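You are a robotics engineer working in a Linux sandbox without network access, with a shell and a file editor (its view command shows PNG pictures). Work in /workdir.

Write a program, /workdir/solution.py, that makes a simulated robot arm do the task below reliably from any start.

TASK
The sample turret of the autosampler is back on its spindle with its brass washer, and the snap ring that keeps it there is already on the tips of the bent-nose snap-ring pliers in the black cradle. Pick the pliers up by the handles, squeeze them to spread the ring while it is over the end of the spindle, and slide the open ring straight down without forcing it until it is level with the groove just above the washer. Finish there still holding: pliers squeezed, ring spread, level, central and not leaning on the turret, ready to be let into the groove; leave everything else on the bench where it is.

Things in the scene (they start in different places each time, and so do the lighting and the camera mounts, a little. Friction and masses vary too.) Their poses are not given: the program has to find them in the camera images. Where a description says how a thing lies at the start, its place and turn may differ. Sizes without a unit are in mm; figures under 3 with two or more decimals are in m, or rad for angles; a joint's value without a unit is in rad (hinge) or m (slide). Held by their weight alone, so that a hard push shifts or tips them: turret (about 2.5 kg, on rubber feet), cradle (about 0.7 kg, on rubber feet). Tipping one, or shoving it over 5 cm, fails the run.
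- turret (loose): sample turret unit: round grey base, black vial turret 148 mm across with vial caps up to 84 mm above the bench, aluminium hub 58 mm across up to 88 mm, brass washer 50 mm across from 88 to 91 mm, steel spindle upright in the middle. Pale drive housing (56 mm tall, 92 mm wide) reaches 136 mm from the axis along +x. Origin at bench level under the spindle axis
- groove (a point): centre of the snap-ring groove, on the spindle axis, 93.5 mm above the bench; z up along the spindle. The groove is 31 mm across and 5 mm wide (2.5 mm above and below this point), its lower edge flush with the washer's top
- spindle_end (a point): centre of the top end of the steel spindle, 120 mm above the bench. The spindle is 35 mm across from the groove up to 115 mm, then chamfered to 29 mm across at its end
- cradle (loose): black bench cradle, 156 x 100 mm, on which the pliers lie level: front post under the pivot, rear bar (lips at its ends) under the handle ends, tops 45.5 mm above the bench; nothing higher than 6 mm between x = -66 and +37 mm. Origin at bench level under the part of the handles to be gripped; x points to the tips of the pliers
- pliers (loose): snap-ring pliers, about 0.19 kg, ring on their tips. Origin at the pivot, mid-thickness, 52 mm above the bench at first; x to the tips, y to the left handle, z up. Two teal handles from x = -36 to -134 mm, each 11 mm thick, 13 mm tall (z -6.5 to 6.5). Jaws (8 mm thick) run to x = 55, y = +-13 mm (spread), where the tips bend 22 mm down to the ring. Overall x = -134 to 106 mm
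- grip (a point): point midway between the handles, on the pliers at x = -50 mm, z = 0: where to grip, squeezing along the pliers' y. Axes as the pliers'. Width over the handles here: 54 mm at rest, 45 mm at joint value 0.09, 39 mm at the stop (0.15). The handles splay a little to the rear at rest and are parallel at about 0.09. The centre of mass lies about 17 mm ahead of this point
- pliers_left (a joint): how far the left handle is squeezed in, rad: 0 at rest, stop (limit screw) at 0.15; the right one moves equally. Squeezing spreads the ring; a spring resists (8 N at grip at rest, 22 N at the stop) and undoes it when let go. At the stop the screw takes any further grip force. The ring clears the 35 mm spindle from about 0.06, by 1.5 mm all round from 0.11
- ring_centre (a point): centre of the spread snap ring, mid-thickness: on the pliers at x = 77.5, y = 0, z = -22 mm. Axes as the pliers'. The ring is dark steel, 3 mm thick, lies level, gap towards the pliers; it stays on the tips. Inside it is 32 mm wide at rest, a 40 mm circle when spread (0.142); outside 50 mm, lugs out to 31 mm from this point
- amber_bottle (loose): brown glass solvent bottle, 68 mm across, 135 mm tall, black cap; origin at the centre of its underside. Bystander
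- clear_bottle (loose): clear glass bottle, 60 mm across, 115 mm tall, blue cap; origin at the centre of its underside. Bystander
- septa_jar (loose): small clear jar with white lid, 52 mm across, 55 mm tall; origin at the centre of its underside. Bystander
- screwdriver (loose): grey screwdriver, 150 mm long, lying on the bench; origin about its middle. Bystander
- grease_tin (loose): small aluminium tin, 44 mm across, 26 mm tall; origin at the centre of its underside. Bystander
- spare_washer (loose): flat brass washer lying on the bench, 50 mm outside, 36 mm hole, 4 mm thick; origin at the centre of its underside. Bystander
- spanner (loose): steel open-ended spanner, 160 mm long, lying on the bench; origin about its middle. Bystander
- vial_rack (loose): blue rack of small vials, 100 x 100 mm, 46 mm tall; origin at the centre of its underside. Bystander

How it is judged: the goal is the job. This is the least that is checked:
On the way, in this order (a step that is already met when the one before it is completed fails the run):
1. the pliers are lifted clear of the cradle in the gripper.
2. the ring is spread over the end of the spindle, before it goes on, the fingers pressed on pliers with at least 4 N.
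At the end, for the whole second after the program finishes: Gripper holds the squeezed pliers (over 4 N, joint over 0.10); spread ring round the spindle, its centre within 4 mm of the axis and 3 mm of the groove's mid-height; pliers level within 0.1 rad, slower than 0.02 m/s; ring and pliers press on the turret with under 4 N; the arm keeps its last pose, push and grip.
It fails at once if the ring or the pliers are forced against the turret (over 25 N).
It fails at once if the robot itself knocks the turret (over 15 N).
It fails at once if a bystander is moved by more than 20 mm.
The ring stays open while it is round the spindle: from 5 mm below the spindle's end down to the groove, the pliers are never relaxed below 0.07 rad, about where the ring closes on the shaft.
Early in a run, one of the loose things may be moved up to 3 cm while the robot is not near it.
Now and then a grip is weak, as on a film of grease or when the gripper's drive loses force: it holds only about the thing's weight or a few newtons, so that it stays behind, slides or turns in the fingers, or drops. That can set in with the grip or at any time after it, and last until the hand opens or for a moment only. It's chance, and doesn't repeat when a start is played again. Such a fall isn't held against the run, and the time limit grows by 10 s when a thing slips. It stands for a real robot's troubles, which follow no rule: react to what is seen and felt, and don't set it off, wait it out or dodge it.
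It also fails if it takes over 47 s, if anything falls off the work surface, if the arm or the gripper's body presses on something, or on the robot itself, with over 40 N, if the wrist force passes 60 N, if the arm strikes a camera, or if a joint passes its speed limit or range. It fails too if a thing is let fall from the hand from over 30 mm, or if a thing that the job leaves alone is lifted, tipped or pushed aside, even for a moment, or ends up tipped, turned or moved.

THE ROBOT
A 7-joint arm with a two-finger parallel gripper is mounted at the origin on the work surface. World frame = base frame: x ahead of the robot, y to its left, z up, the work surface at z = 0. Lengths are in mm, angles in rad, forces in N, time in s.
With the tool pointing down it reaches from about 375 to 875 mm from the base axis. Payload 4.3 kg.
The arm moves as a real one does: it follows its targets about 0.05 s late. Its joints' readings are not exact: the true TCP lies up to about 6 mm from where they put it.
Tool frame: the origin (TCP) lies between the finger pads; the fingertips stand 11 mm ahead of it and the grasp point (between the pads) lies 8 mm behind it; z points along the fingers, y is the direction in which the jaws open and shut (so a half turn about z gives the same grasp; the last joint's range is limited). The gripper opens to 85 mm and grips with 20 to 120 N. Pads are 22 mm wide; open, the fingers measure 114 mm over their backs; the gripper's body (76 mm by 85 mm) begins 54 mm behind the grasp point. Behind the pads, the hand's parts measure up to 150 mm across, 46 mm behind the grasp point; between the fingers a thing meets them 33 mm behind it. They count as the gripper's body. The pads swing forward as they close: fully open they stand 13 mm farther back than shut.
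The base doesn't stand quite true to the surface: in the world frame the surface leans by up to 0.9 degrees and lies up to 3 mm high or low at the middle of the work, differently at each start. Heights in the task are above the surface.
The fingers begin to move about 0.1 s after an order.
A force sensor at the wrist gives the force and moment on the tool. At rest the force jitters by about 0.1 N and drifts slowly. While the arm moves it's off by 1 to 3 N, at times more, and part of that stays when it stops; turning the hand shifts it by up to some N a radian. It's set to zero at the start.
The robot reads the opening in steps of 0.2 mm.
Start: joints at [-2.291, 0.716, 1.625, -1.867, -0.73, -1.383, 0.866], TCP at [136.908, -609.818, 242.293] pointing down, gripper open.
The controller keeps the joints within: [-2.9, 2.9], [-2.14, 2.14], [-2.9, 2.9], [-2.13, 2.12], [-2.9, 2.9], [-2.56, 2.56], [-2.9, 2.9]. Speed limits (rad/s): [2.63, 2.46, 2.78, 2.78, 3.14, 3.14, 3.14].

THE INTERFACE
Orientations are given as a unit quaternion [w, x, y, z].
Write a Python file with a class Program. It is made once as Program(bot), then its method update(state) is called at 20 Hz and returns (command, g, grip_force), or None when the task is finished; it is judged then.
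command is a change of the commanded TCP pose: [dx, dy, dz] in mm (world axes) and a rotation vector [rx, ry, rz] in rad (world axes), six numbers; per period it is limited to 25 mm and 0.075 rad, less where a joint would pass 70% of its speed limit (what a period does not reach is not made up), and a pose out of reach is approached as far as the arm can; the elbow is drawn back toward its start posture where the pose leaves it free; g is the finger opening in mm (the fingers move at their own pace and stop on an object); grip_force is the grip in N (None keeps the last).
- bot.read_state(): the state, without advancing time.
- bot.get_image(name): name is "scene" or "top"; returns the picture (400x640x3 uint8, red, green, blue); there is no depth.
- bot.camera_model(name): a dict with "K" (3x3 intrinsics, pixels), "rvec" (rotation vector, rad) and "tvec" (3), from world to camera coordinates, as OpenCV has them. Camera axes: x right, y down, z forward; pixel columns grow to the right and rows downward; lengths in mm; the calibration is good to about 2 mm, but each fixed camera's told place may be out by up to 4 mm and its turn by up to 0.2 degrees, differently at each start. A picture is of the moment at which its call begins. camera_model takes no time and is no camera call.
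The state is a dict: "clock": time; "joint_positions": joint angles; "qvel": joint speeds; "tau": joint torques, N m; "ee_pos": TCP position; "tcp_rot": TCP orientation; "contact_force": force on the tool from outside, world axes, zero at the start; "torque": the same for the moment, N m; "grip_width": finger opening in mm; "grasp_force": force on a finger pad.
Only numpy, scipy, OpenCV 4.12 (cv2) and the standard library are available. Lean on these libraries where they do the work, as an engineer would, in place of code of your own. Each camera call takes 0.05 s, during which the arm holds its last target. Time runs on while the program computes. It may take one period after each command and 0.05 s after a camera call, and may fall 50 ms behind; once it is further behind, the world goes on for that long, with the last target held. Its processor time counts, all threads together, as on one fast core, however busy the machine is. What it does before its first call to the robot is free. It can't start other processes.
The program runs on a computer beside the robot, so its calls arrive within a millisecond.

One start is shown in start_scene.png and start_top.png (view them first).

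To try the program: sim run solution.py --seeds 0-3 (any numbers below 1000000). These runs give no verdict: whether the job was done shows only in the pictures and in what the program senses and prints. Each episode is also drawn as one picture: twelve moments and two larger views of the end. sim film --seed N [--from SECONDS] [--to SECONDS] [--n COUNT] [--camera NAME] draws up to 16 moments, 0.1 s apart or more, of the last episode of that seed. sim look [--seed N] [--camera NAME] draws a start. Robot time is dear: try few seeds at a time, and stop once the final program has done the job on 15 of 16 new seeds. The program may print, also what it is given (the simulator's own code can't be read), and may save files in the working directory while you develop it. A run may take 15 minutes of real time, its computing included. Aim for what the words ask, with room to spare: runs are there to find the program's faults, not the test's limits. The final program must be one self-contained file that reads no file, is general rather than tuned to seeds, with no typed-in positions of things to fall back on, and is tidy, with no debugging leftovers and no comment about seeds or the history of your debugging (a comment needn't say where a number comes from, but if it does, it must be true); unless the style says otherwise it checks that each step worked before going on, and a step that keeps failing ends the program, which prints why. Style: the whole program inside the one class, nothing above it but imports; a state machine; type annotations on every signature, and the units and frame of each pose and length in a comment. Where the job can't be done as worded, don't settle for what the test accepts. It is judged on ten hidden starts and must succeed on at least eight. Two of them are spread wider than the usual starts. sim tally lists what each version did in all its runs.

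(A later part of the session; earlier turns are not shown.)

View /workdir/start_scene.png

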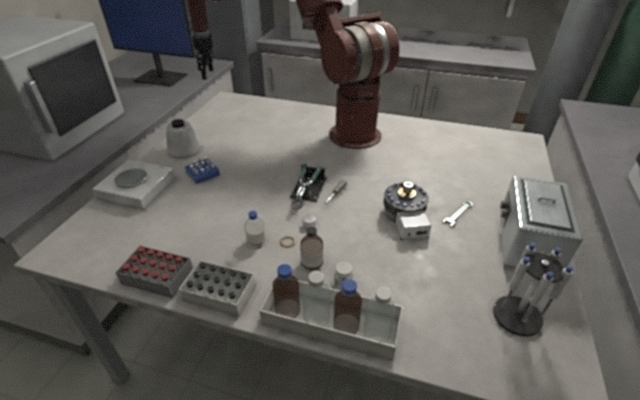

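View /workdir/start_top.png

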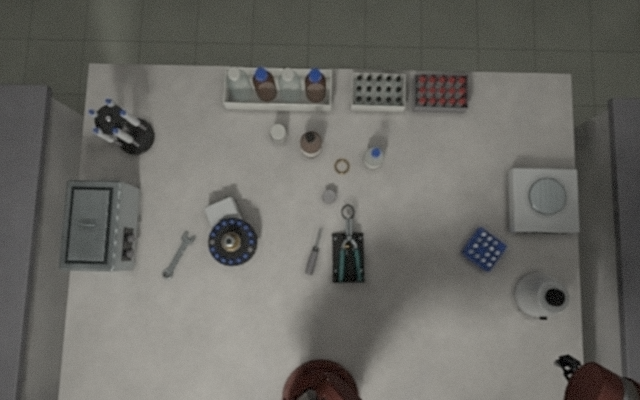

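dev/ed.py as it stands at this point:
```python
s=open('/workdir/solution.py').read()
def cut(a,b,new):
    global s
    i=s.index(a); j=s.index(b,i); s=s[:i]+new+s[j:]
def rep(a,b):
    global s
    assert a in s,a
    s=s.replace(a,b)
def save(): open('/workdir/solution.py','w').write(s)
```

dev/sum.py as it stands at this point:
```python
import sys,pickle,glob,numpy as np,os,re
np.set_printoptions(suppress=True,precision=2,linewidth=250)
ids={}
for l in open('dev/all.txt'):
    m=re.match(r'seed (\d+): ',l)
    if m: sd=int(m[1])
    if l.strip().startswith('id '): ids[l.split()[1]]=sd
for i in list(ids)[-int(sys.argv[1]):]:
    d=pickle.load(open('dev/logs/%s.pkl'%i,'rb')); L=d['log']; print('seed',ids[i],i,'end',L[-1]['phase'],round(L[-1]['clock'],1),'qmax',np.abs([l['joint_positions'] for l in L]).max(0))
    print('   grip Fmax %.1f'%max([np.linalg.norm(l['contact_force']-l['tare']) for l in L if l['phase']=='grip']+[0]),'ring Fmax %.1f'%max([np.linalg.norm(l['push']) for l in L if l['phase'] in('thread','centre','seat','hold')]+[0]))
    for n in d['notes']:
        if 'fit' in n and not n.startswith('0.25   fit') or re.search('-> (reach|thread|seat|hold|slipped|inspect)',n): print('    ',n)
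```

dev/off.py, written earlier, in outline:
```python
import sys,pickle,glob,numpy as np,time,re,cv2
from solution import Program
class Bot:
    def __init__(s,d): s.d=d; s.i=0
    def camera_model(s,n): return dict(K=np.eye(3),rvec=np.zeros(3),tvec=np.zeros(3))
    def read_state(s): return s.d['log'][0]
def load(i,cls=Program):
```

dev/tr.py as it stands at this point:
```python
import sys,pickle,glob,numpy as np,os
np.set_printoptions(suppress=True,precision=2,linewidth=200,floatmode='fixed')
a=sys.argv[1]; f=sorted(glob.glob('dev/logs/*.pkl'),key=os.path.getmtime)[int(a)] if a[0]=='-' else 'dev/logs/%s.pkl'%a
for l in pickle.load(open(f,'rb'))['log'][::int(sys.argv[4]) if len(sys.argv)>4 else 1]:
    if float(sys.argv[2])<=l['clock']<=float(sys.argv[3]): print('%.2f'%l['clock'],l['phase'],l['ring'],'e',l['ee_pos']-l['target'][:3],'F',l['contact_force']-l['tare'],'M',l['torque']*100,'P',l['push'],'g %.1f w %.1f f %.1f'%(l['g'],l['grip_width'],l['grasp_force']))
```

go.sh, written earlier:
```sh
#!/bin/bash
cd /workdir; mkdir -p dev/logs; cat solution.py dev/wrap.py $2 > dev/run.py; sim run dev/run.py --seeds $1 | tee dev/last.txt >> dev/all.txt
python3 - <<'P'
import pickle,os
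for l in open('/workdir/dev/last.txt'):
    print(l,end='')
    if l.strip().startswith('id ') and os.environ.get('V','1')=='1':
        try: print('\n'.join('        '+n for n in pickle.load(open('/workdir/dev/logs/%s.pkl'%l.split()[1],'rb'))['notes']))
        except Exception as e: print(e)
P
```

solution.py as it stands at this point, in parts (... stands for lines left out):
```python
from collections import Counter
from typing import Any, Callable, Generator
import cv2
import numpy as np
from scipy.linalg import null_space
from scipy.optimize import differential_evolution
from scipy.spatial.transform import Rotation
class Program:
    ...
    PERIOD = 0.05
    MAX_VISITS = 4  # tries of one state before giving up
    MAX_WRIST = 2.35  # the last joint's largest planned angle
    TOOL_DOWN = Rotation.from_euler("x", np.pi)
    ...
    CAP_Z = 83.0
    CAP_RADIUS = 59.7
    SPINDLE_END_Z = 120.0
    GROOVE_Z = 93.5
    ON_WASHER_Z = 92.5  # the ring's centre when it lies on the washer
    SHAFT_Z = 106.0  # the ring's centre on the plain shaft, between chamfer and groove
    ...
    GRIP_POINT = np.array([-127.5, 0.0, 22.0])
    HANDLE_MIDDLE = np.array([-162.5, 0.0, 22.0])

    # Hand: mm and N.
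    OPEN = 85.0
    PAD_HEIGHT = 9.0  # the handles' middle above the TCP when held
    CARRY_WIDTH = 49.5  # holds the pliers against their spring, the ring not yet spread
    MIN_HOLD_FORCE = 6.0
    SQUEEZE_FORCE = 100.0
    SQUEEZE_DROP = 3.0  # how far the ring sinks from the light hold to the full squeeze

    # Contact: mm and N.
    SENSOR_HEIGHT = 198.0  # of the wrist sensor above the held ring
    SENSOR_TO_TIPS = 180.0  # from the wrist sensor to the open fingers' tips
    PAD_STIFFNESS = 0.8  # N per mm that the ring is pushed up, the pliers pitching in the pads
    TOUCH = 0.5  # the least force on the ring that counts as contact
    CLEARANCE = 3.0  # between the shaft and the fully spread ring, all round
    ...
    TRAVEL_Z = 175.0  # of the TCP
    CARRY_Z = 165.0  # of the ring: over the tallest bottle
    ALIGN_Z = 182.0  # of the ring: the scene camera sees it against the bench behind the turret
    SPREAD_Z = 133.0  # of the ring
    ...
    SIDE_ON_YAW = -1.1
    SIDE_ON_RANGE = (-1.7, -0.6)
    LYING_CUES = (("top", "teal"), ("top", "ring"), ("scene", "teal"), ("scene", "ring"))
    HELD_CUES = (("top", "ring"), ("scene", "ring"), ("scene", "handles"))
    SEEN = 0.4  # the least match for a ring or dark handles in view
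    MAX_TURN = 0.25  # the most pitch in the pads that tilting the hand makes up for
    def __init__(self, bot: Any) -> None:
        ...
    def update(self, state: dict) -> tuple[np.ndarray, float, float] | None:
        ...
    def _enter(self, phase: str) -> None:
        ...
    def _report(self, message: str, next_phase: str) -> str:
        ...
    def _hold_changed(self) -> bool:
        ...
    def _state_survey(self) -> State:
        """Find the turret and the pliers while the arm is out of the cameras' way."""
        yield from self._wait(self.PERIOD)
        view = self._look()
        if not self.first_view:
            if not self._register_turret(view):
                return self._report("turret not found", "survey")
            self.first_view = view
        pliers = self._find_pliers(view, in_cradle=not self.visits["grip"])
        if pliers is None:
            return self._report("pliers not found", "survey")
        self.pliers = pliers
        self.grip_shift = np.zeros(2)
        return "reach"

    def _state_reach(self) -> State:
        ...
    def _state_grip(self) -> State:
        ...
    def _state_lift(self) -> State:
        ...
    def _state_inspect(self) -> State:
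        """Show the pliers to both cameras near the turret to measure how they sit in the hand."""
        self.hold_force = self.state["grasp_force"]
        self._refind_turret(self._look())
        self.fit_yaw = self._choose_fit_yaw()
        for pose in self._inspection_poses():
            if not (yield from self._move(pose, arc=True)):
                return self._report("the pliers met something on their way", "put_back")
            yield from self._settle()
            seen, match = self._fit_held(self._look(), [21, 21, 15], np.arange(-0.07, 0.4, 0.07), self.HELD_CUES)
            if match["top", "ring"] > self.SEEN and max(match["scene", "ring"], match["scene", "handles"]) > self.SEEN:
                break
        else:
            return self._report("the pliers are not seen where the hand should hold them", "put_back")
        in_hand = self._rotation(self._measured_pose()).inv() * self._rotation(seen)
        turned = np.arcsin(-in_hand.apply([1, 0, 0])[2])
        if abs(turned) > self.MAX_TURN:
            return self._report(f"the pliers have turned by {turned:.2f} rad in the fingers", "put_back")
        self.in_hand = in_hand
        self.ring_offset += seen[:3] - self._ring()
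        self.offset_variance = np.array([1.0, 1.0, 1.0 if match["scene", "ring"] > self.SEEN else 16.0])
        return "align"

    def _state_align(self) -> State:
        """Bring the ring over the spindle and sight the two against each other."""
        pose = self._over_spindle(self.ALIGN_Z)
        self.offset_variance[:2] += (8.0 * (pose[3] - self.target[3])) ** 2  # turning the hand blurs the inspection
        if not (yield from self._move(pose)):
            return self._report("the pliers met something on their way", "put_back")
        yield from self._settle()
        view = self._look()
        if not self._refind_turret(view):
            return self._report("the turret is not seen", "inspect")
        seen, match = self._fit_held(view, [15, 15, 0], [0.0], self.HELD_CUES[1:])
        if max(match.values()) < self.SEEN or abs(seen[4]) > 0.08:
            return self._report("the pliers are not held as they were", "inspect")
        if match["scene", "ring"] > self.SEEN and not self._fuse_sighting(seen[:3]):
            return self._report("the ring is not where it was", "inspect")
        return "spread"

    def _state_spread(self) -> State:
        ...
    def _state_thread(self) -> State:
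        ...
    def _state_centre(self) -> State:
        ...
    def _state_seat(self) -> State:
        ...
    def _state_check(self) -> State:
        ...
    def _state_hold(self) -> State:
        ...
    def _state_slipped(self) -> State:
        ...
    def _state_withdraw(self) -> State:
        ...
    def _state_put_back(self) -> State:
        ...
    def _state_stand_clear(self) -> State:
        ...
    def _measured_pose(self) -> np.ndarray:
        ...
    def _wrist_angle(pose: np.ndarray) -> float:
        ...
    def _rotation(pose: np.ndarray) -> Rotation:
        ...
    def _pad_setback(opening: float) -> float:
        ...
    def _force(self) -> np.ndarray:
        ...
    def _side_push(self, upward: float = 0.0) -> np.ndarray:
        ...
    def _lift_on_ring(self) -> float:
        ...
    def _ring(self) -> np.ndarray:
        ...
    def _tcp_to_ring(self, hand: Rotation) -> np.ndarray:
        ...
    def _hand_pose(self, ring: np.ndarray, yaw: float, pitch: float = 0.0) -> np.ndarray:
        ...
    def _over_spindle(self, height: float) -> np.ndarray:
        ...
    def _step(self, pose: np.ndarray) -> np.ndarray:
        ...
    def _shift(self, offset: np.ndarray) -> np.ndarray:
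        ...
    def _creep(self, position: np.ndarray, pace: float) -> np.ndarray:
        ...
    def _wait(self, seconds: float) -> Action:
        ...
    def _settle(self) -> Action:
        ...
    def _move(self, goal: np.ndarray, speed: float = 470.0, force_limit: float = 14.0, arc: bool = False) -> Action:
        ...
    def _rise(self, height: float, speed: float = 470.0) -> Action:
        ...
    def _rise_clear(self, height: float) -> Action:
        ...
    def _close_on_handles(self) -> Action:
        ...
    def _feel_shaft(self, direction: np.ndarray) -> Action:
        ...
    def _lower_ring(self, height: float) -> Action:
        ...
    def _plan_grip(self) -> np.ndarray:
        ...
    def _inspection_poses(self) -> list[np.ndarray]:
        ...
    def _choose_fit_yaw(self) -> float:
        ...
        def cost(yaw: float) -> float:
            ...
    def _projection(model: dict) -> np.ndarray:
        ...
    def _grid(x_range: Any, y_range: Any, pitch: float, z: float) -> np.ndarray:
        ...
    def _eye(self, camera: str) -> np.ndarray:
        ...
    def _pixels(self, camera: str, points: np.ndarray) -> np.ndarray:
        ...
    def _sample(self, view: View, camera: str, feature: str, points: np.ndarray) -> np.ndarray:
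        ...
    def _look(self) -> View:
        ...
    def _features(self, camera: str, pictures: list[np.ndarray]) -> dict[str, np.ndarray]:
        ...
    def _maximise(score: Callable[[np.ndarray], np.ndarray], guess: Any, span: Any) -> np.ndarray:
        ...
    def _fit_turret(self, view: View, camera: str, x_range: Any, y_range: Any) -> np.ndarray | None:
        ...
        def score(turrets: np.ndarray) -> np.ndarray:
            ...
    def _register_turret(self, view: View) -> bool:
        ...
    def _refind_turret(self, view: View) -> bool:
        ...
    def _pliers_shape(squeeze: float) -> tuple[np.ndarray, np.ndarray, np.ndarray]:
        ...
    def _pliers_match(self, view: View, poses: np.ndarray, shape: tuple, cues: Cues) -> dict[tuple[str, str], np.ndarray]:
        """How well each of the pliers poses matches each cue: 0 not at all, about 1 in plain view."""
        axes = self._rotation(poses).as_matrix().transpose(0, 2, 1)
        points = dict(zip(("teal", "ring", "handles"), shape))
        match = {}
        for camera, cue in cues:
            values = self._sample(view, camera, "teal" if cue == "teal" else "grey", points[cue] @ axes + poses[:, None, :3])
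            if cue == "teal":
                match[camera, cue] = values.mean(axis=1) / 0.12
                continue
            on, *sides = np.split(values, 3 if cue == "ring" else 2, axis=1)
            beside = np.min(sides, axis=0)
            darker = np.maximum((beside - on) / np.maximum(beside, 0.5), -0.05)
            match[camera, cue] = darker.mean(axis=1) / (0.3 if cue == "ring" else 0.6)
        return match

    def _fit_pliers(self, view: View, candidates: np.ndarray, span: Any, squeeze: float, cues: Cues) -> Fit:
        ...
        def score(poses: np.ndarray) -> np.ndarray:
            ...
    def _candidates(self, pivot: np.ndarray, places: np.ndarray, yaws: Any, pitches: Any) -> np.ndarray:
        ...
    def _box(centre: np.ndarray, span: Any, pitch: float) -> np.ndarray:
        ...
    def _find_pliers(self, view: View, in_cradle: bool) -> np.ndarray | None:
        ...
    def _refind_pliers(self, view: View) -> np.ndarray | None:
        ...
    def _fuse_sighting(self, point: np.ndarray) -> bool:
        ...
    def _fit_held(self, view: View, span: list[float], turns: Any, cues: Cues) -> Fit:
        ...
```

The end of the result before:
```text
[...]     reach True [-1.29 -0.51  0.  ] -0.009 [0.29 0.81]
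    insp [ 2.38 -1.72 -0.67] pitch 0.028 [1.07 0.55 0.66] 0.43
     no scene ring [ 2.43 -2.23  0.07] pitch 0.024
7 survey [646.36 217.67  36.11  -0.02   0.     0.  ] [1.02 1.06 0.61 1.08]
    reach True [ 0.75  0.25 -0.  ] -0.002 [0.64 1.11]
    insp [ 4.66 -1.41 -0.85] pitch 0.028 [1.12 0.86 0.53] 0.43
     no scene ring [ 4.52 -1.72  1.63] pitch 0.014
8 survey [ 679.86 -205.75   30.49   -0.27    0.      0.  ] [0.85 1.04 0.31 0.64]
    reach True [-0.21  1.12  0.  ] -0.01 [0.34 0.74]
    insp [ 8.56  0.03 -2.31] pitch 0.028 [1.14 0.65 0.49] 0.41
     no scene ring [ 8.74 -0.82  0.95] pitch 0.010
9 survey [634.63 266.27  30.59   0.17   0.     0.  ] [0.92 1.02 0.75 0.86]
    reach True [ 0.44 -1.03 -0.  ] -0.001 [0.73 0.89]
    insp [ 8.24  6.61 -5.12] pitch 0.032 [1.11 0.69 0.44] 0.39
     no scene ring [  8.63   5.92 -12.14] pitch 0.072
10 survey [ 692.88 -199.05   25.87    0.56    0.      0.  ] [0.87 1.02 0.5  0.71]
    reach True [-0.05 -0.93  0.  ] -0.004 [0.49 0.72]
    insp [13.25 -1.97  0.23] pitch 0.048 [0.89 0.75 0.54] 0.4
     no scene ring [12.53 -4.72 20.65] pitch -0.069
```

```bash
cd /workdir; python3 - <<'E'
import sys; sys.path.insert(0,'dev')
from ed import *
rep('''            seen, match = self._fit_held(self._look(), [21, 21, 15]''','''            view = self._look()
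            seen, match = self._fit_held(view, [21, 21, 15]''')
rep('''        self.in_hand = in_hand
        self.ring_offset += seen[:3] - self._ring()
        self.offset_variance = np.array([1.0, 1.0, 1.0 if match["scene", "ring"] > self.SEEN else 16.0])
''','''        if match["scene", "ring"] > self.SEEN:
            self.in_hand = in_hand
            self.offset_variance = np.array([1.0, 1.0, 1.0])
        else:  # a glint hides the ring from the scene camera: its height stays as the arm has it
            seen, _ = self._fit_held(view, [21, 21, 0], [0.0], self.HELD_CUES[:1])
            self.offset_variance = np.array([1.0, 1.0, 25.0])
        self.ring_offset += seen[:3] - self._ring()
''')
rep('''        if max(match.values()) < self.SEEN or abs(seen[4]) > 0.08:
            return self._report("the pliers are not held as they were", "inspect")
        if match["scene", "ring"] > self.SEEN and not self._fuse_sighting(seen[:3]):
''','''        if max(match.values()) < self.SEEN:
            return self._report("the pliers are not held as they were", "inspect")
        if match["scene", "ring"] > self.SEEN and (abs(seen[4]) > 0.08 or not self._fuse_sighting(seen[:3])):
''')
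rep('(0.3 if cue == "ring" else 0.6)','(0.3 if cue == "ring" else 0.45)')
rep("SQUEEZE_DROP = 3.0","SQUEEZE_DROP = 2.7")
save()
E
for s in 4 10-16; do V=0 dev/go.sh $s | grep -v -e drawn -e printed; done; python3 dev/sum.py 8 | grep -v -e '> inspect' -e '> reach'
```

```text
seed 4: ran (28.52 s, 0.62 s of it while the program computed)
  peaks (forces smoothed over 0.04 s; joint_speed as a share of its limit): {'wrist_N': 8.84, 'joint_speed': 0.67}
    id 222979_557
    26.9 s, hold: the ring is held spread, level with the groove
1 run
seed 10: ran (29.82 s, 0.57 s of it while the program computed)
  peaks (forces smoothed over 0.04 s; joint_speed as a share of its limit): {'wrist_N': 2.88, 'joint_speed': 0.44}
    id 223062_2201
    28.2 s, hold: the ring is held spread, level with the groove
seed 11: ran (28.49 s, 0.69 s of it while the program computed)
  peaks (forces smoothed over 0.04 s; joint_speed as a share of its limit): {'wrist_N': 8.35, 'joint_speed': 0.71}
    id 223062_2207
    26.9 s, hold: the ring is held spread, level with the groove
seed 12: ran (30.22 s, 0.67 s of it while the program computed)
  peaks (forces smoothed over 0.04 s; joint_speed as a share of its limit): {'wrist_N': 3.63, 'joint_speed': 0.29}
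    id 223062_2200
    28.6 s, hold: the ring is held spread, level with the groove
seed 13: ran (3.1 s, 0.8 s of it while the program computed)
  peaks (forces smoothed over 0.04 s; joint_speed as a share of its limit): {'wrist_N': 0.02, 'joint_speed': 0.0}
    id 223062_2202
    0.2 s, survey: pliers not found
    0.7 s, survey: pliers not found
    1.2 s, survey: pliers not found
    1.6 s, survey: pliers not found
    1.6 s, survey: giving up: 'survey' keeps being needed
seed 14: ran (29.41 s, 0.66 s of it while the program computed)
  peaks (forces smoothed over 0.04 s; joint_speed as a share of its limit): {'wrist_N': 3.56, 'joint_speed': 0.62}
    id 223081_4055
    27.8 s, hold: the ring is held spread, level with the groove
seed 15: ran (29.07 s, 0.52 s of it while the program computed)
  peaks (forces smoothed over 0.04 s; joint_speed as a share of its limit): {'wrist_N': 8.43, 'joint_speed': 0.71}
    id 223135_7297
    27.5 s, hold: the ring is held spread, level with the groove
seed 16: ran (31.61 s, 0.56 s of it while the program computed)
  peaks (forces smoothed over 0.04 s; joint_speed as a share of its limit): {'wrist_N': 6.99, 'joint_speed': 0.46}
    id 223142_7835
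    27.5 s, hold: the ring is not yet in place and free
    29.3 s, hold: the ring is not yet in place and free
    30.0 s, hold: the ring is held spread, level with the groove
7 run
seed 4 222979_557 end done 26.9 qmax [2.29 0.98 1.71 2.13 1.   1.38 2.39]
   grip Fmax 4.6 ring Fmax 7.9
     2.90   fit [ 574.71 -318.47   31.94] [-51.5   0.    0. ] d [ 1.33 -2.25  0.  ] [0.34 0.72]
     12.20   fit [518.18 119.19 162.35] [-109.96    8.14    0.  ] d [ 8.07 -0.76 -3.12] [1.07 0.11 0.92]
     12.20   fit [517.8  119.3  165.47] [-109.96    2.88    0.  ] d [ 7.69 -0.65 -0.  ] [1.07]
     14.68   fit [696.18 185.2  182.17] [-109.78    3.43    0.  ] d [-8.    0.99 -0.  ] [0.2  1.02]
     16.94 -> thread w 35.7 f 99.7 off [ 7.69 -0.65 -2.7 ] ring [703.97 183.96 130.78] sp [703.85 184.15] yaw -1.10
     24.14 -> seat w 35.7 f 99.7 off [ 7.89 -2.84 -2.7 ] ring [704.34 184.36 106.23] sp [703.85 184.15] yaw -1.10
     25.94 -> hold w 35.7 f 99.8 off [ 7.89 -2.84 -3.07] ring [703.88 184.12  91.82] sp [703.85 184.15] yaw -1.10
     27.14   fit [699.51 180.7   93.38] [-109.85    4.      0.  ] d [-3.85 -3.99 -0.  ] [1.]
seed 10 223062_2201 end done 28.2 qmax [2.29 1.07 1.7  2.12 1.15 1.47 2.34]
   grip Fmax 3.2 ring Fmax 2.2
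     3.38   fit [ 692.82 -199.86   25.87] [56.18  0.    0.  ] d [-0.07 -0.81  0.  ] [0.48 0.73]
     14.28   fit [483.33 156.85 167.22] [-110.08    4.06    0.  ] d [12.88 -2.77  1.78] [0.89 0.77 0.75]
     16.71   fit [602.61 141.26 182.4 ] [-109.83    0.59    0.  ] d [-0.63 -1.55 -0.  ] [0.92 0.88]
     19.06 -> thread w 35.3 f 99.4 off [13.3  -4.33  4.48] ring [603.65 142.48 130.74] sp [603.52 142.59] yaw -1.10
     25.36 -> seat w 35.3 f 99.4 off [13.52 -4.78  4.48] ring [603.16 142.9  105.67] sp [603.52 142.59] yaw -1.10
     27.06 -> hold w 35.3 f 99.5 off [13.52 -4.78  3.32] ring [603.52 142.52  91.63] sp [603.52 142.59] yaw -1.10
     28.41   fit [599.04 138.66  93.33] [-109.97   -0.43    0.  ] d [-3.97 -3.39 -0.  ] [0.79]
seed 11 223062_2207 end done 26.9 qmax [2.29 0.72 1.7  2.13 0.73 1.38 1.84]
   grip Fmax 8.3 ring Fmax 6.1
     3.98   fit [ 521.01 -284.78   32.28] [-82.05   0.     0.  ] d [-0.44  1.09  0.  ] [0.28 0.68]
     13.05   fit [508.76 -23.82 160.84] [-104.95    1.13    0.  ] d [-1.41 -3.77 -4.66] [1.02 0.66 0.43]
     15.15   fit [404.43 122.86 182.48] [-105.17    2.35    0.  ] d [ 4.   2.6 -0. ] [-0.02  1.13]
     17.41 -> thread w 35.0 f 100.2 off [-1.28 -4.02 -5.81] ring [400.51 120.41 130.84] sp [400.45 120.37] yaw -1.05
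     23.56 -> seat w 35.0 f 100.2 off [-0.46 -4.11 -5.81] ring [400.68 120.23 106.02] sp [400.45 120.37] yaw -1.05
     26.11 -> hold w 35.0 f 100.3 off [-0.46 -4.11 -1.65] ring [400.69 120.26  91.82] sp [400.45 120.37] yaw -1.05
     27.11   fit [395.82 117.44  93.28] [-105.08   -3.39    0.  ] d [-3.96 -2.19 -0.  ] [0.64]
seed 12 223062_2200 end done 28.6 qmax [2.29 1.02 1.63 2.11 1.15 1.38 1.86]
   grip Fmax 3.0 ring Fmax 3.3
     5.37   fit [633.71 319.91  22.68] [-10.62   0.     0.  ] d [-0.63  0.81 -0.  ] [0.66 1.04]
     14.46   fit [ 609.2  -144.93  163.58] [-109.97   -0.09    0.  ] d [-0.98  4.64 -1.91] [1.02 0.63 1.25]
     16.53   fit [ 589.71 -330.06  182.35] [-110.04   -0.09    0.  ] d [-3.61  1.76 -0.  ] [0.58 1.3 ]
     18.80 -> thread w 36.4 f 99.9 off [-2.11  5.8  -4.24] ring [ 594.46 -331.1   130.85] sp [ 594.23 -330.96] yaw -1.10
     24.85 -> seat w 36.4 f 100.0 off [-1.24  2.07 -4.24] ring [ 593.92 -330.83  105.39] sp [ 594.23 -330.96] yaw -1.10
     27.55 -> hold w 36.4 f 100.1 off [-1.24  2.07  0.53] ring [ 594.19 -331.01   91.73] sp [ 594.23 -330.96] yaw -1.10
     28.85   fit [ 597.75 -334.61   93.28] [-109.91   -1.48    0.  ] d [ 3.97 -3.99 -0.  ] [1.11]
seed 13 223062_2202 end failed 1.4 qmax [2.29 0.72 1.62 1.87 0.73 1.38 0.87]
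   grip Fmax 0.0 ring Fmax 0.0
     0.74   fit [384.77 695.58  30.  ] [276.03   0.     0.  ] d [384.77 695.58  30.  ] [0.31 0.38]
     0.74   fit [384.37 690.72  28.02] [273.32   0.     0.  ] d [384.37 690.72  28.02] [ 0.3   0.33  0.16 -0.  ]
     1.16   fit [609.64 779.53  30.  ] [114.29   0.     0.  ] d [609.64 779.53  30.  ] [0.31 0.74]
     1.16   fit [609.15 777.6   33.98] [111.59   0.     0.  ] d [609.15 777.6   33.98] [ 0.31  0.74  0.16 -0.07]
     1.60   fit [414.39 739.63  30.  ] [246.81   0.     0.  ] d [414.39 739.63  30.  ] [0.33 0.36]
     1.60   fit [414.4  741.64  27.11] [249.78   0.     0.  ] d [414.4  741.64  27.11] [0.34 0.36 0.14 0.17]
seed 14 223081_4055 end done 27.8 qmax [2.29 0.72 1.75 2.13 0.74 1.38 1.51]
   grip Fmax 3.3 ring Fmax 3.2
     4.16   fit [619.2  132.51  30.99] [31.81  0.    0.  ] d [-0.23  0.35  0.  ] [0.56 0.83]
     13.82   fit [ 607.84 -111.35  160.25] [-109.84    0.92    0.  ] d [-2.43 -1.44 -5.18] [1.07 0.81 1.15]
     16.21   fit [ 609.74 -271.35  182.41] [-109.82   -0.02    0.  ] d [-1.37  3.12 -0.  ] [0.19 1.19]
     18.48 -> thread w 35.5 f 100.0 off [-2.34 -1.64 -6.65] ring [ 610.57 -274.72  130.83] sp [ 610.38 -274.78] yaw -1.10
     24.82 -> seat w 35.5 f 99.9 off [-2.51 -3.24 -6.65] ring [ 610.58 -275.09  106.06] sp [ 610.38 -274.78] yaw -1.10
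     26.98 -> hold w 35.5 f 100.1 off [-2.51 -3.24 -5.  ] ring [ 610.41 -275.02   91.71] sp [ 610.38 -274.78] yaw -1.10
     28.02   fit [ 613.79 -278.72   93.18] [-109.93   -1.31    0.  ] d [ 3.99 -3.99 -0.  ] [1.17]
seed 15 223135_7297 end done 27.5 qmax [2.29 0.77 1.78 2.13 0.84 1.38 2.53]
   grip Fmax 2.8 ring Fmax 8.0
     3.09   fit [ 621.81 -130.     26.87] [31.85  0.    0.  ] d [-0.37  1.61  0.  ] [0.72 0.89]
     12.51   fit [552.36 139.66 161.89] [-89.94   1.52   0.  ] d [ 2.38 -0.28 -3.59] [0.99 1.   1.12]
     15.12   fit [531.95 320.51 182.17] [-89.79  -0.2    0.  ] d [ 0.45  0.73 -0.  ] [1.07 1.28]
     17.32 -> thread w 35.3 f 100.5 off [ 2.67 -0.24 -4.35] ring [531.49 319.58 130.75] sp [531.37 319.74] yaw -0.90
     24.27 -> seat w 35.3 f 100.5 off [ 3.42 -1.08 -4.35] ring [531.17 320.28 106.17] sp [531.37 319.74] yaw -0.90
     26.17 -> hold w 35.3 f 100.6 off [ 3.42 -1.08 -4.11] ring [531.41 319.72  91.83] sp [531.37 319.74] yaw -0.90
     27.72   fit [527.12 316.08  93.43] [-89.92  -2.19   0.  ] d [-3.91 -3.18 -0.  ] [1.03]
seed 16 223142_7835 end done 30.0 qmax [2.29 0.99 1.66 2.12 1.13 1.38 1.74]
   grip Fmax 6.0 ring Fmax 3.7
     4.39   fit [710.61 113.04  29.16] [-5.56  0.    0.  ] d [ 0.17 -0.12 -0.  ] [0.78 1.09]
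     13.37   fit [ 555.94 -105.35  164.04] [-119.93    3.36    0.  ] d [ 5.76 -5.46 -1.28] [1.08 0.79 1.45]
     15.73   fit [ 435.82 -295.53  181.91] [-119.91   -0.33    0.  ] d [-1.85  1.95 -0.  ] [0.59 1.35]
     17.98 -> thread w 36.0 f 99.7 off [ 5.42 -5.22  0.47] ring [ 439.55 -298.2   130.98] sp [ 438.92 -298.1 ] yaw -1.20
     24.18 -> seat w 36.0 f 99.7 off [ 4.75 -5.68  0.47] ring [ 439.38 -298.35  106.11] sp [ 438.92 -298.1 ] yaw -1.20
     25.73 -> hold w 36.0 f 99.8 off [ 4.75 -5.68 -1.18] ring [ 438.63 -298.26   91.75] sp [ 438.92 -298.1 ] yaw -1.20
     27.53 -> hold w 36.0 f 99.6 off [ 4.75 -5.68 -1.18] ring [ 437.63 -298.02   93.14] sp [ 438.92 -298.1 ] yaw -1.20
     29.33 -> hold w 36.0 f 99.5 off [ 4.75 -5.68 -1.18] ring [ 439.94 -298.28   94.11] sp [ 438.92 -298.1 ] yaw -1.20
     30.23   fit [ 443.17 -302.13   93.68] [-119.93    1.46    0.  ] d [ 3.4 -4.  -0. ] [1.49]
```

```bash
cd /workdir; cat > dev/st.py <<'E'
import sys; sys.path.insert(0,'dev')
from off import *
for sd,i in ids.items():
    d,p=load(i); L=d['log']
    if L[-1]['phase']!='done': continue
    k=np.argmax([max(abs(l['qvel'])/[2.63,2.46,2.78,2.78,3.14,3.14,3.14]) for l in L]); l=L[k]
    al=[l for l in L if l['phase']=='align'][0]; sp=[l for l in L if l['phase']=='spread'][0]; th=[l for l in L if l['phase']=='thread'][0]
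    fin=L[-1]['off']-(th['off']-sp['off'])*[0,0,1]
    fs=[s for s in d['shots'] if s[0]=='fit']; n=[x for x in d['notes'] if ' fit ' in x and abs(float(x.split()[0])-sp['clock'])<.35][-1]
    dd=np.array(re.findall(r'd \[(.*?)\]',n)[0].split(),float); m=re.findall(r'\[([^\]]*)\]$',n)[0]
    ray=sp['ring']-p._eye('scene'); e=fin-al['off']; miss=e-dd; miss-=ray*miss[2]/ray[2]
    print(sd,'sp',sp['ring'][:2].round(),'move',(sp['ring']-al['ring'])[:2].round(),'final-insp',e,'alignd',dd[:2],'miss',miss[:2],m,'| vmax',l['phase'],l['clock'].__round__(1),abs(l['qvel']).max().round(2),l['ee_pos'].round())
d,p=load(ids[13]); s=d['shots'][0]; v=p._features('top',s[3]); cv2.imwrite('dev/a.png',np.hstack([np.mean(s[3],0)[...,::-1],np.dstack([np.clip(v['teal']*2000,0,255)]*3)]).astype(np.uint8))
E
python3 dev/st.py; python3 dev/tr.py 223142_7835 25.7 30 3
```

View /workdir/dev/a.png

```text
1 sp [ 607. -225.] move [  31. -138.] final-insp [-1.27 -0.5  -0.99] alignd [0.02 2.12] miss [ 0.06 -1.89] 0.35 0.85 | vmax grip 6.3 1.23 [454. 347. 127.]
0 sp [625. 101.] move [ 50. 170.] final-insp [ 2.27  0.61 -0.71] alignd [ 2.46 -1.53] miss [0.68 2.33] 0.23 0.85 | vmax inspect 9.7 1.66 [529. -95. 177.]
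2 sp [451. 222.] move [-133.  134.] final-insp [ 0.21  1.68 -2.19] alignd [0.83 0.98] miss [2.65 0.95] 0.4  0.91 | vmax grip 3.8 1.17 [ 504. -250.  144.]
3 sp [ 512. -250.] move [ -22. -152.] final-insp [ 0.21  0.7  -1.26] alignd [-0.25  2.  ] miss [ 2.19 -0.39] 0.6  0.57 | vmax reach 3.1 1.25 [546. -13. 196.]
4 sp [704. 184.] move [186.  65.] final-insp [ 0.2  -2.19 -0.37] alignd [-8.    0.99] miss [ 8.64 -3.11] 0.2  1.02 | vmax reach 1.9 1.83 [ 435. -342.  189.]
5 sp [ 550. -199.] move [  15. -132.] final-insp [-1.29  0.08 -1.71] alignd [-1.2   0.43] miss [2.22 0.78] 0.33 0.81 | vmax inspect 13.0 2.43 [520. 146. 176.]
6 sp [647. 218.] move [114. 169.] final-insp [ 1.09 -1.09  0.62] alignd [ 2.39 -0.55] miss [-2.06 -0.61] 0.1  0.86 | vmax inspect 10.8 1.17 [533.  22. 178.]
7 sp [ 553. -203.] move [ -12. -131.] final-insp [ 0.79  0.69 -1.88] alignd [-1.72  0.99] miss [5.05 0.96] 0.49 0.81 | vmax grip 5.6 1.11 [520. 219. 148.]
8 sp [560. 171.] move [111. 102.] final-insp [ 0.11 -2.16  0.99] alignd [-1.41 -0.1 ] miss [ 0.09 -2.26] 0.18 0.88 | vmax inspect 11.5 0.98 [509.  25. 178.]
9 sp [ 432. -228.] move [ -16. -134.] final-insp [-2.13 -0.99 -1.21] alignd [-1.08 -0.01] miss [ 0.88 -0.04] 0.5 0.7 | vmax grip 5.7 1.2 [510. 245. 146.]
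10 sp [603. 142.] move [120. -15.] final-insp [ 0.19 -1.11 -0.97] alignd [-0.63 -1.55] miss [2.08 0.66] 0.92 0.88 | vmax inspect 12.2 1.37 [581.   4. 178.]
11 sp [400. 120.] move [-108.  144.] final-insp [ 0.82 -0.09  4.17] alignd [4.  2.6] miss [-9.57 -3.9 ] -0.02  1.13 | vmax reach 2.3 1.98 [ 375. -389.  203.]
12 sp [ 592. -331.] move [ -17. -186.] final-insp [-0.25 -2.57  5.18] alignd [-3.61  1.76] miss [-3.15 -8.82] 0.58 1.3  | vmax reach 2.9 0.76 [ 576. -218.  209.]
14 sp [ 611. -274.] move [   3. -163.] final-insp [-0.17 -1.6   1.64] alignd [-1.37  3.12] miss [-0.92 -6.02] 0.19 1.19 | vmax reach 2.5 1.7 [ 520. -183.  197.]
15 sp [532. 320.] move [-21. 180.] final-insp [ 0.83 -0.5   0.15] alignd [0.45 0.73] miss [ 0.17 -1.22] 1.07 1.28 | vmax reach 2.0 1.95 [ 475. -290.  185.]
16 sp [ 437. -296.] move [-119. -191.] final-insp [-1.3   0.54 -1.51] alignd [-1.85  1.95] miss [ 2.91 -0.14] 0.59 1.35 | vmax inspect 12.0 1.27 [545.  63. 177.]
25.78 hold [ 438.61 -298.25   91.50] e [-0.31 -0.14 -2.06] F [0.13 0.08 0.99] M [-4.77 -7.01  3.42] P [ 0.59 -0.54] g 24.0 w 36.0 f 99.8
25.93 hold [ 438.52 -298.40   91.85] e [-0.39 -0.28 -1.84] F [0.15 0.13 0.53] M [ 0.47 -0.05  1.14] P [ 0.24 -0.27] g 24.0 w 36.0 f 99.7
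26.08 hold [ 437.94 -298.14   92.19] e [-0.94 -0.03 -1.37] F [ 0.25 -0.15 -0.00] M [1.62 0.21 0.94] P [ 0.22 -0.22] g 24.0 w 36.0 f 99.6
26.23 hold [ 437.90 -298.03   92.82] e [-0.98  0.08 -0.72] F [ 0.48 -0.39 -0.27] M [5.30 1.52 0.15] P [ 0.16 -0.03] g 24.0 w 36.0 f 99.6
26.38 hold [ 437.85 -297.97   93.11] e [-1.03  0.15 -0.42] F [ 0.57  0.12 -0.57] M [5.92 1.64 0.17] P [0.15 0.00] g 24.0 w 36.0 f 99.6
26.53 hold [ 437.73 -297.92   93.11] e [-1.15  0.20 -0.40] F [ 0.43  0.23 -0.44] M [ 6.28  1.97 -0.46] P [0.14 0.02] g 24.0 w 36.0 f 99.6
26.68 hold [ 437.68 -297.89   93.10] e [-1.19  0.22 -0.39] F [ 0.08  0.11 -0.33] M [ 6.72  2.47 -0.07] P [0.11 0.04] g 24.0 w 36.0 f 99.6
26.83 hold [ 437.66 -297.89   93.10] e [-1.22  0.23 -0.39] F [ 0.43  0.10 -0.41] M [ 5.89  1.66 -0.38] P [ 0.15 -0.00] g 24.0 w 36.0 f 99.6
26.98 hold [ 437.60 -297.88   93.09] e [-1.22  0.25 -0.39] F [ 0.23  0.07 -0.26] M [ 6.57  1.30 -0.31] P [0.17 0.03] g 24.0 w 36.0 f 99.6
27.13 hold [ 437.56 -297.89   93.08] e [-1.25  0.24 -0.40] F [ 0.40  0.04 -0.36] M [ 6.30  2.42 -0.32] P [0.11 0.02] g 24.0 w 36.0 f 99.6
27.28 hold [ 437.57 -297.89   93.08] e [-1.24  0.24 -0.40] F [ 0.31  0.26 -0.30] M [ 5.90  1.71 -1.07] P [0.15 0.00] g 24.0 w 36.0 f 99.6
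27.43 hold [ 437.58 -297.90   93.09] e [-1.25  0.23 -0.40] F [ 0.28  0.31 -0.40] M [ 6.40  2.12 -0.17] P [0.13 0.03] g 24.0 w 36.0 f 99.6
27.58 hold [ 437.61 -298.03   93.17] e [-1.25  0.08 -0.35] F [ 0.27  0.16 -0.45] M [ 5.61  2.85 -0.49] P [ 0.09 -0.01] g 24.0 w 36.0 f 99.6
27.73 hold [ 438.96 -298.41   93.93] e [ 0.17 -0.26  0.38] F [0.17 0.21 0.27] M [5.02 1.02 0.04] P [ 0.18 -0.04] g 24.0 w 36.0 f 99.5
27.88 hold [ 439.64 -298.67   94.23] e [ 0.77 -0.54  0.59] F [ 0.27  0.13 -0.03] M [ 5.57  2.47 -0.23] P [ 0.11 -0.02] g 24.0 w 36.0 f 99.5
28.03 hold [ 439.63 -298.67   94.23] e [ 0.76 -0.55  0.58] F [ 0.08 -0.17 -0.25] M [5.32 2.70 0.21] P [ 0.10 -0.03] g 24.0 w 36.0 f 99.5
28.18 hold [ 439.65 -298.68   94.23] e [ 0.77 -0.55  0.59] F [ 0.28 -0.11 -0.13] M [ 6.53  3.12 -0.31] P [0.08 0.03] g 24.0 w 36.0 f 99.5
28.33 hold [ 439.64 -298.68   94.23] e [ 0.77 -0.55  0.59] F [ 0.30 -0.04 -0.12] M [5.96 3.13 0.21] P [0.08 0.00] g 24.0 w 36.0 f 99.5
28.48 hold [ 439.64 -298.69   94.24] e [ 0.77 -0.56  0.59] F [ 0.27  0.13 -0.42] M [ 5.77  3.05 -0.22] P [ 0.08 -0.01] g 24.0 w 36.0 f 99.5
28.63 hold [ 439.63 -298.69   94.23] e [ 0.76 -0.56  0.59] F [ 0.35  0.08 -0.27] M [ 5.77  2.91 -0.11] P [ 0.09 -0.01] g 24.0 w 36.0 f 99.5
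28.78 hold [ 439.64 -298.67   94.22] e [ 0.77 -0.54  0.58] F [ 0.16  0.02 -0.07] M [5.60 2.98 0.14] P [ 0.08 -0.01] g 24.0 w 36.0 f 99.5
28.93 hold [ 439.64 -298.68   94.23] e [ 0.77 -0.55  0.59] F [ 0.28 -0.06 -0.12] M [ 5.87  2.70 -0.23] P [ 0.10 -0.00] g 24.0 w 36.0 f 99.5
29.08 hold [ 439.83 -298.43   94.16] e [ 0.91 -0.33  0.54] F [-0.19  0.14 -0.30] M [ 5.90  3.58 -0.10] P [0.05 0.00] g 24.0 w 36.0 f 99.5
29.23 hold [ 439.94 -298.28   94.10] e [ 0.99 -0.19  0.50] F [0.25 0.17 0.06] M [ 6.72  3.09 -0.12] P [0.08 0.04] g 24.0 w 36.0 f 99.5
29.38 hold [ 439.99 -298.21   94.09] e [ 1.02 -0.12  0.49] F [-0.14 -0.24 -0.04] M [3.68 5.05 0.10] P [-0.02 -0.11] g 24.0 w 36.0 f 99.5
29.53 hold [ 440.76 -296.79   93.79] e [1.16 1.05 0.24] F [-0.10  0.15 -0.45] M [7.22 5.53 0.48] P [-0.04  0.07] g 24.0 w 36.0 f 99.6
29.68 hold [ 440.33 -297.51   93.75] e [1.08 0.48 0.10] F [-0.20 -0.12 -0.34] M [5.61 4.62 0.46] P [ 0.00 -0.01] g 24.0 w 36.0 f 99.5
29.83 hold [ 439.85 -297.96   93.72] e [0.75 0.08 0.04] F [-0.39  0.21 -0.16] M [5.38 4.83 0.40] P [-0.01 -0.03] g 24.0 w 36.0 f 99.5
29.98 hold [ 439.83 -297.99   93.64] e [ 0.78  0.08 -0.03] F [ 0.11 -0.21  0.10] M [5.06 5.00 1.04] P [-0.02 -0.04] g 24.0 w 36.0 f 99.5
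```

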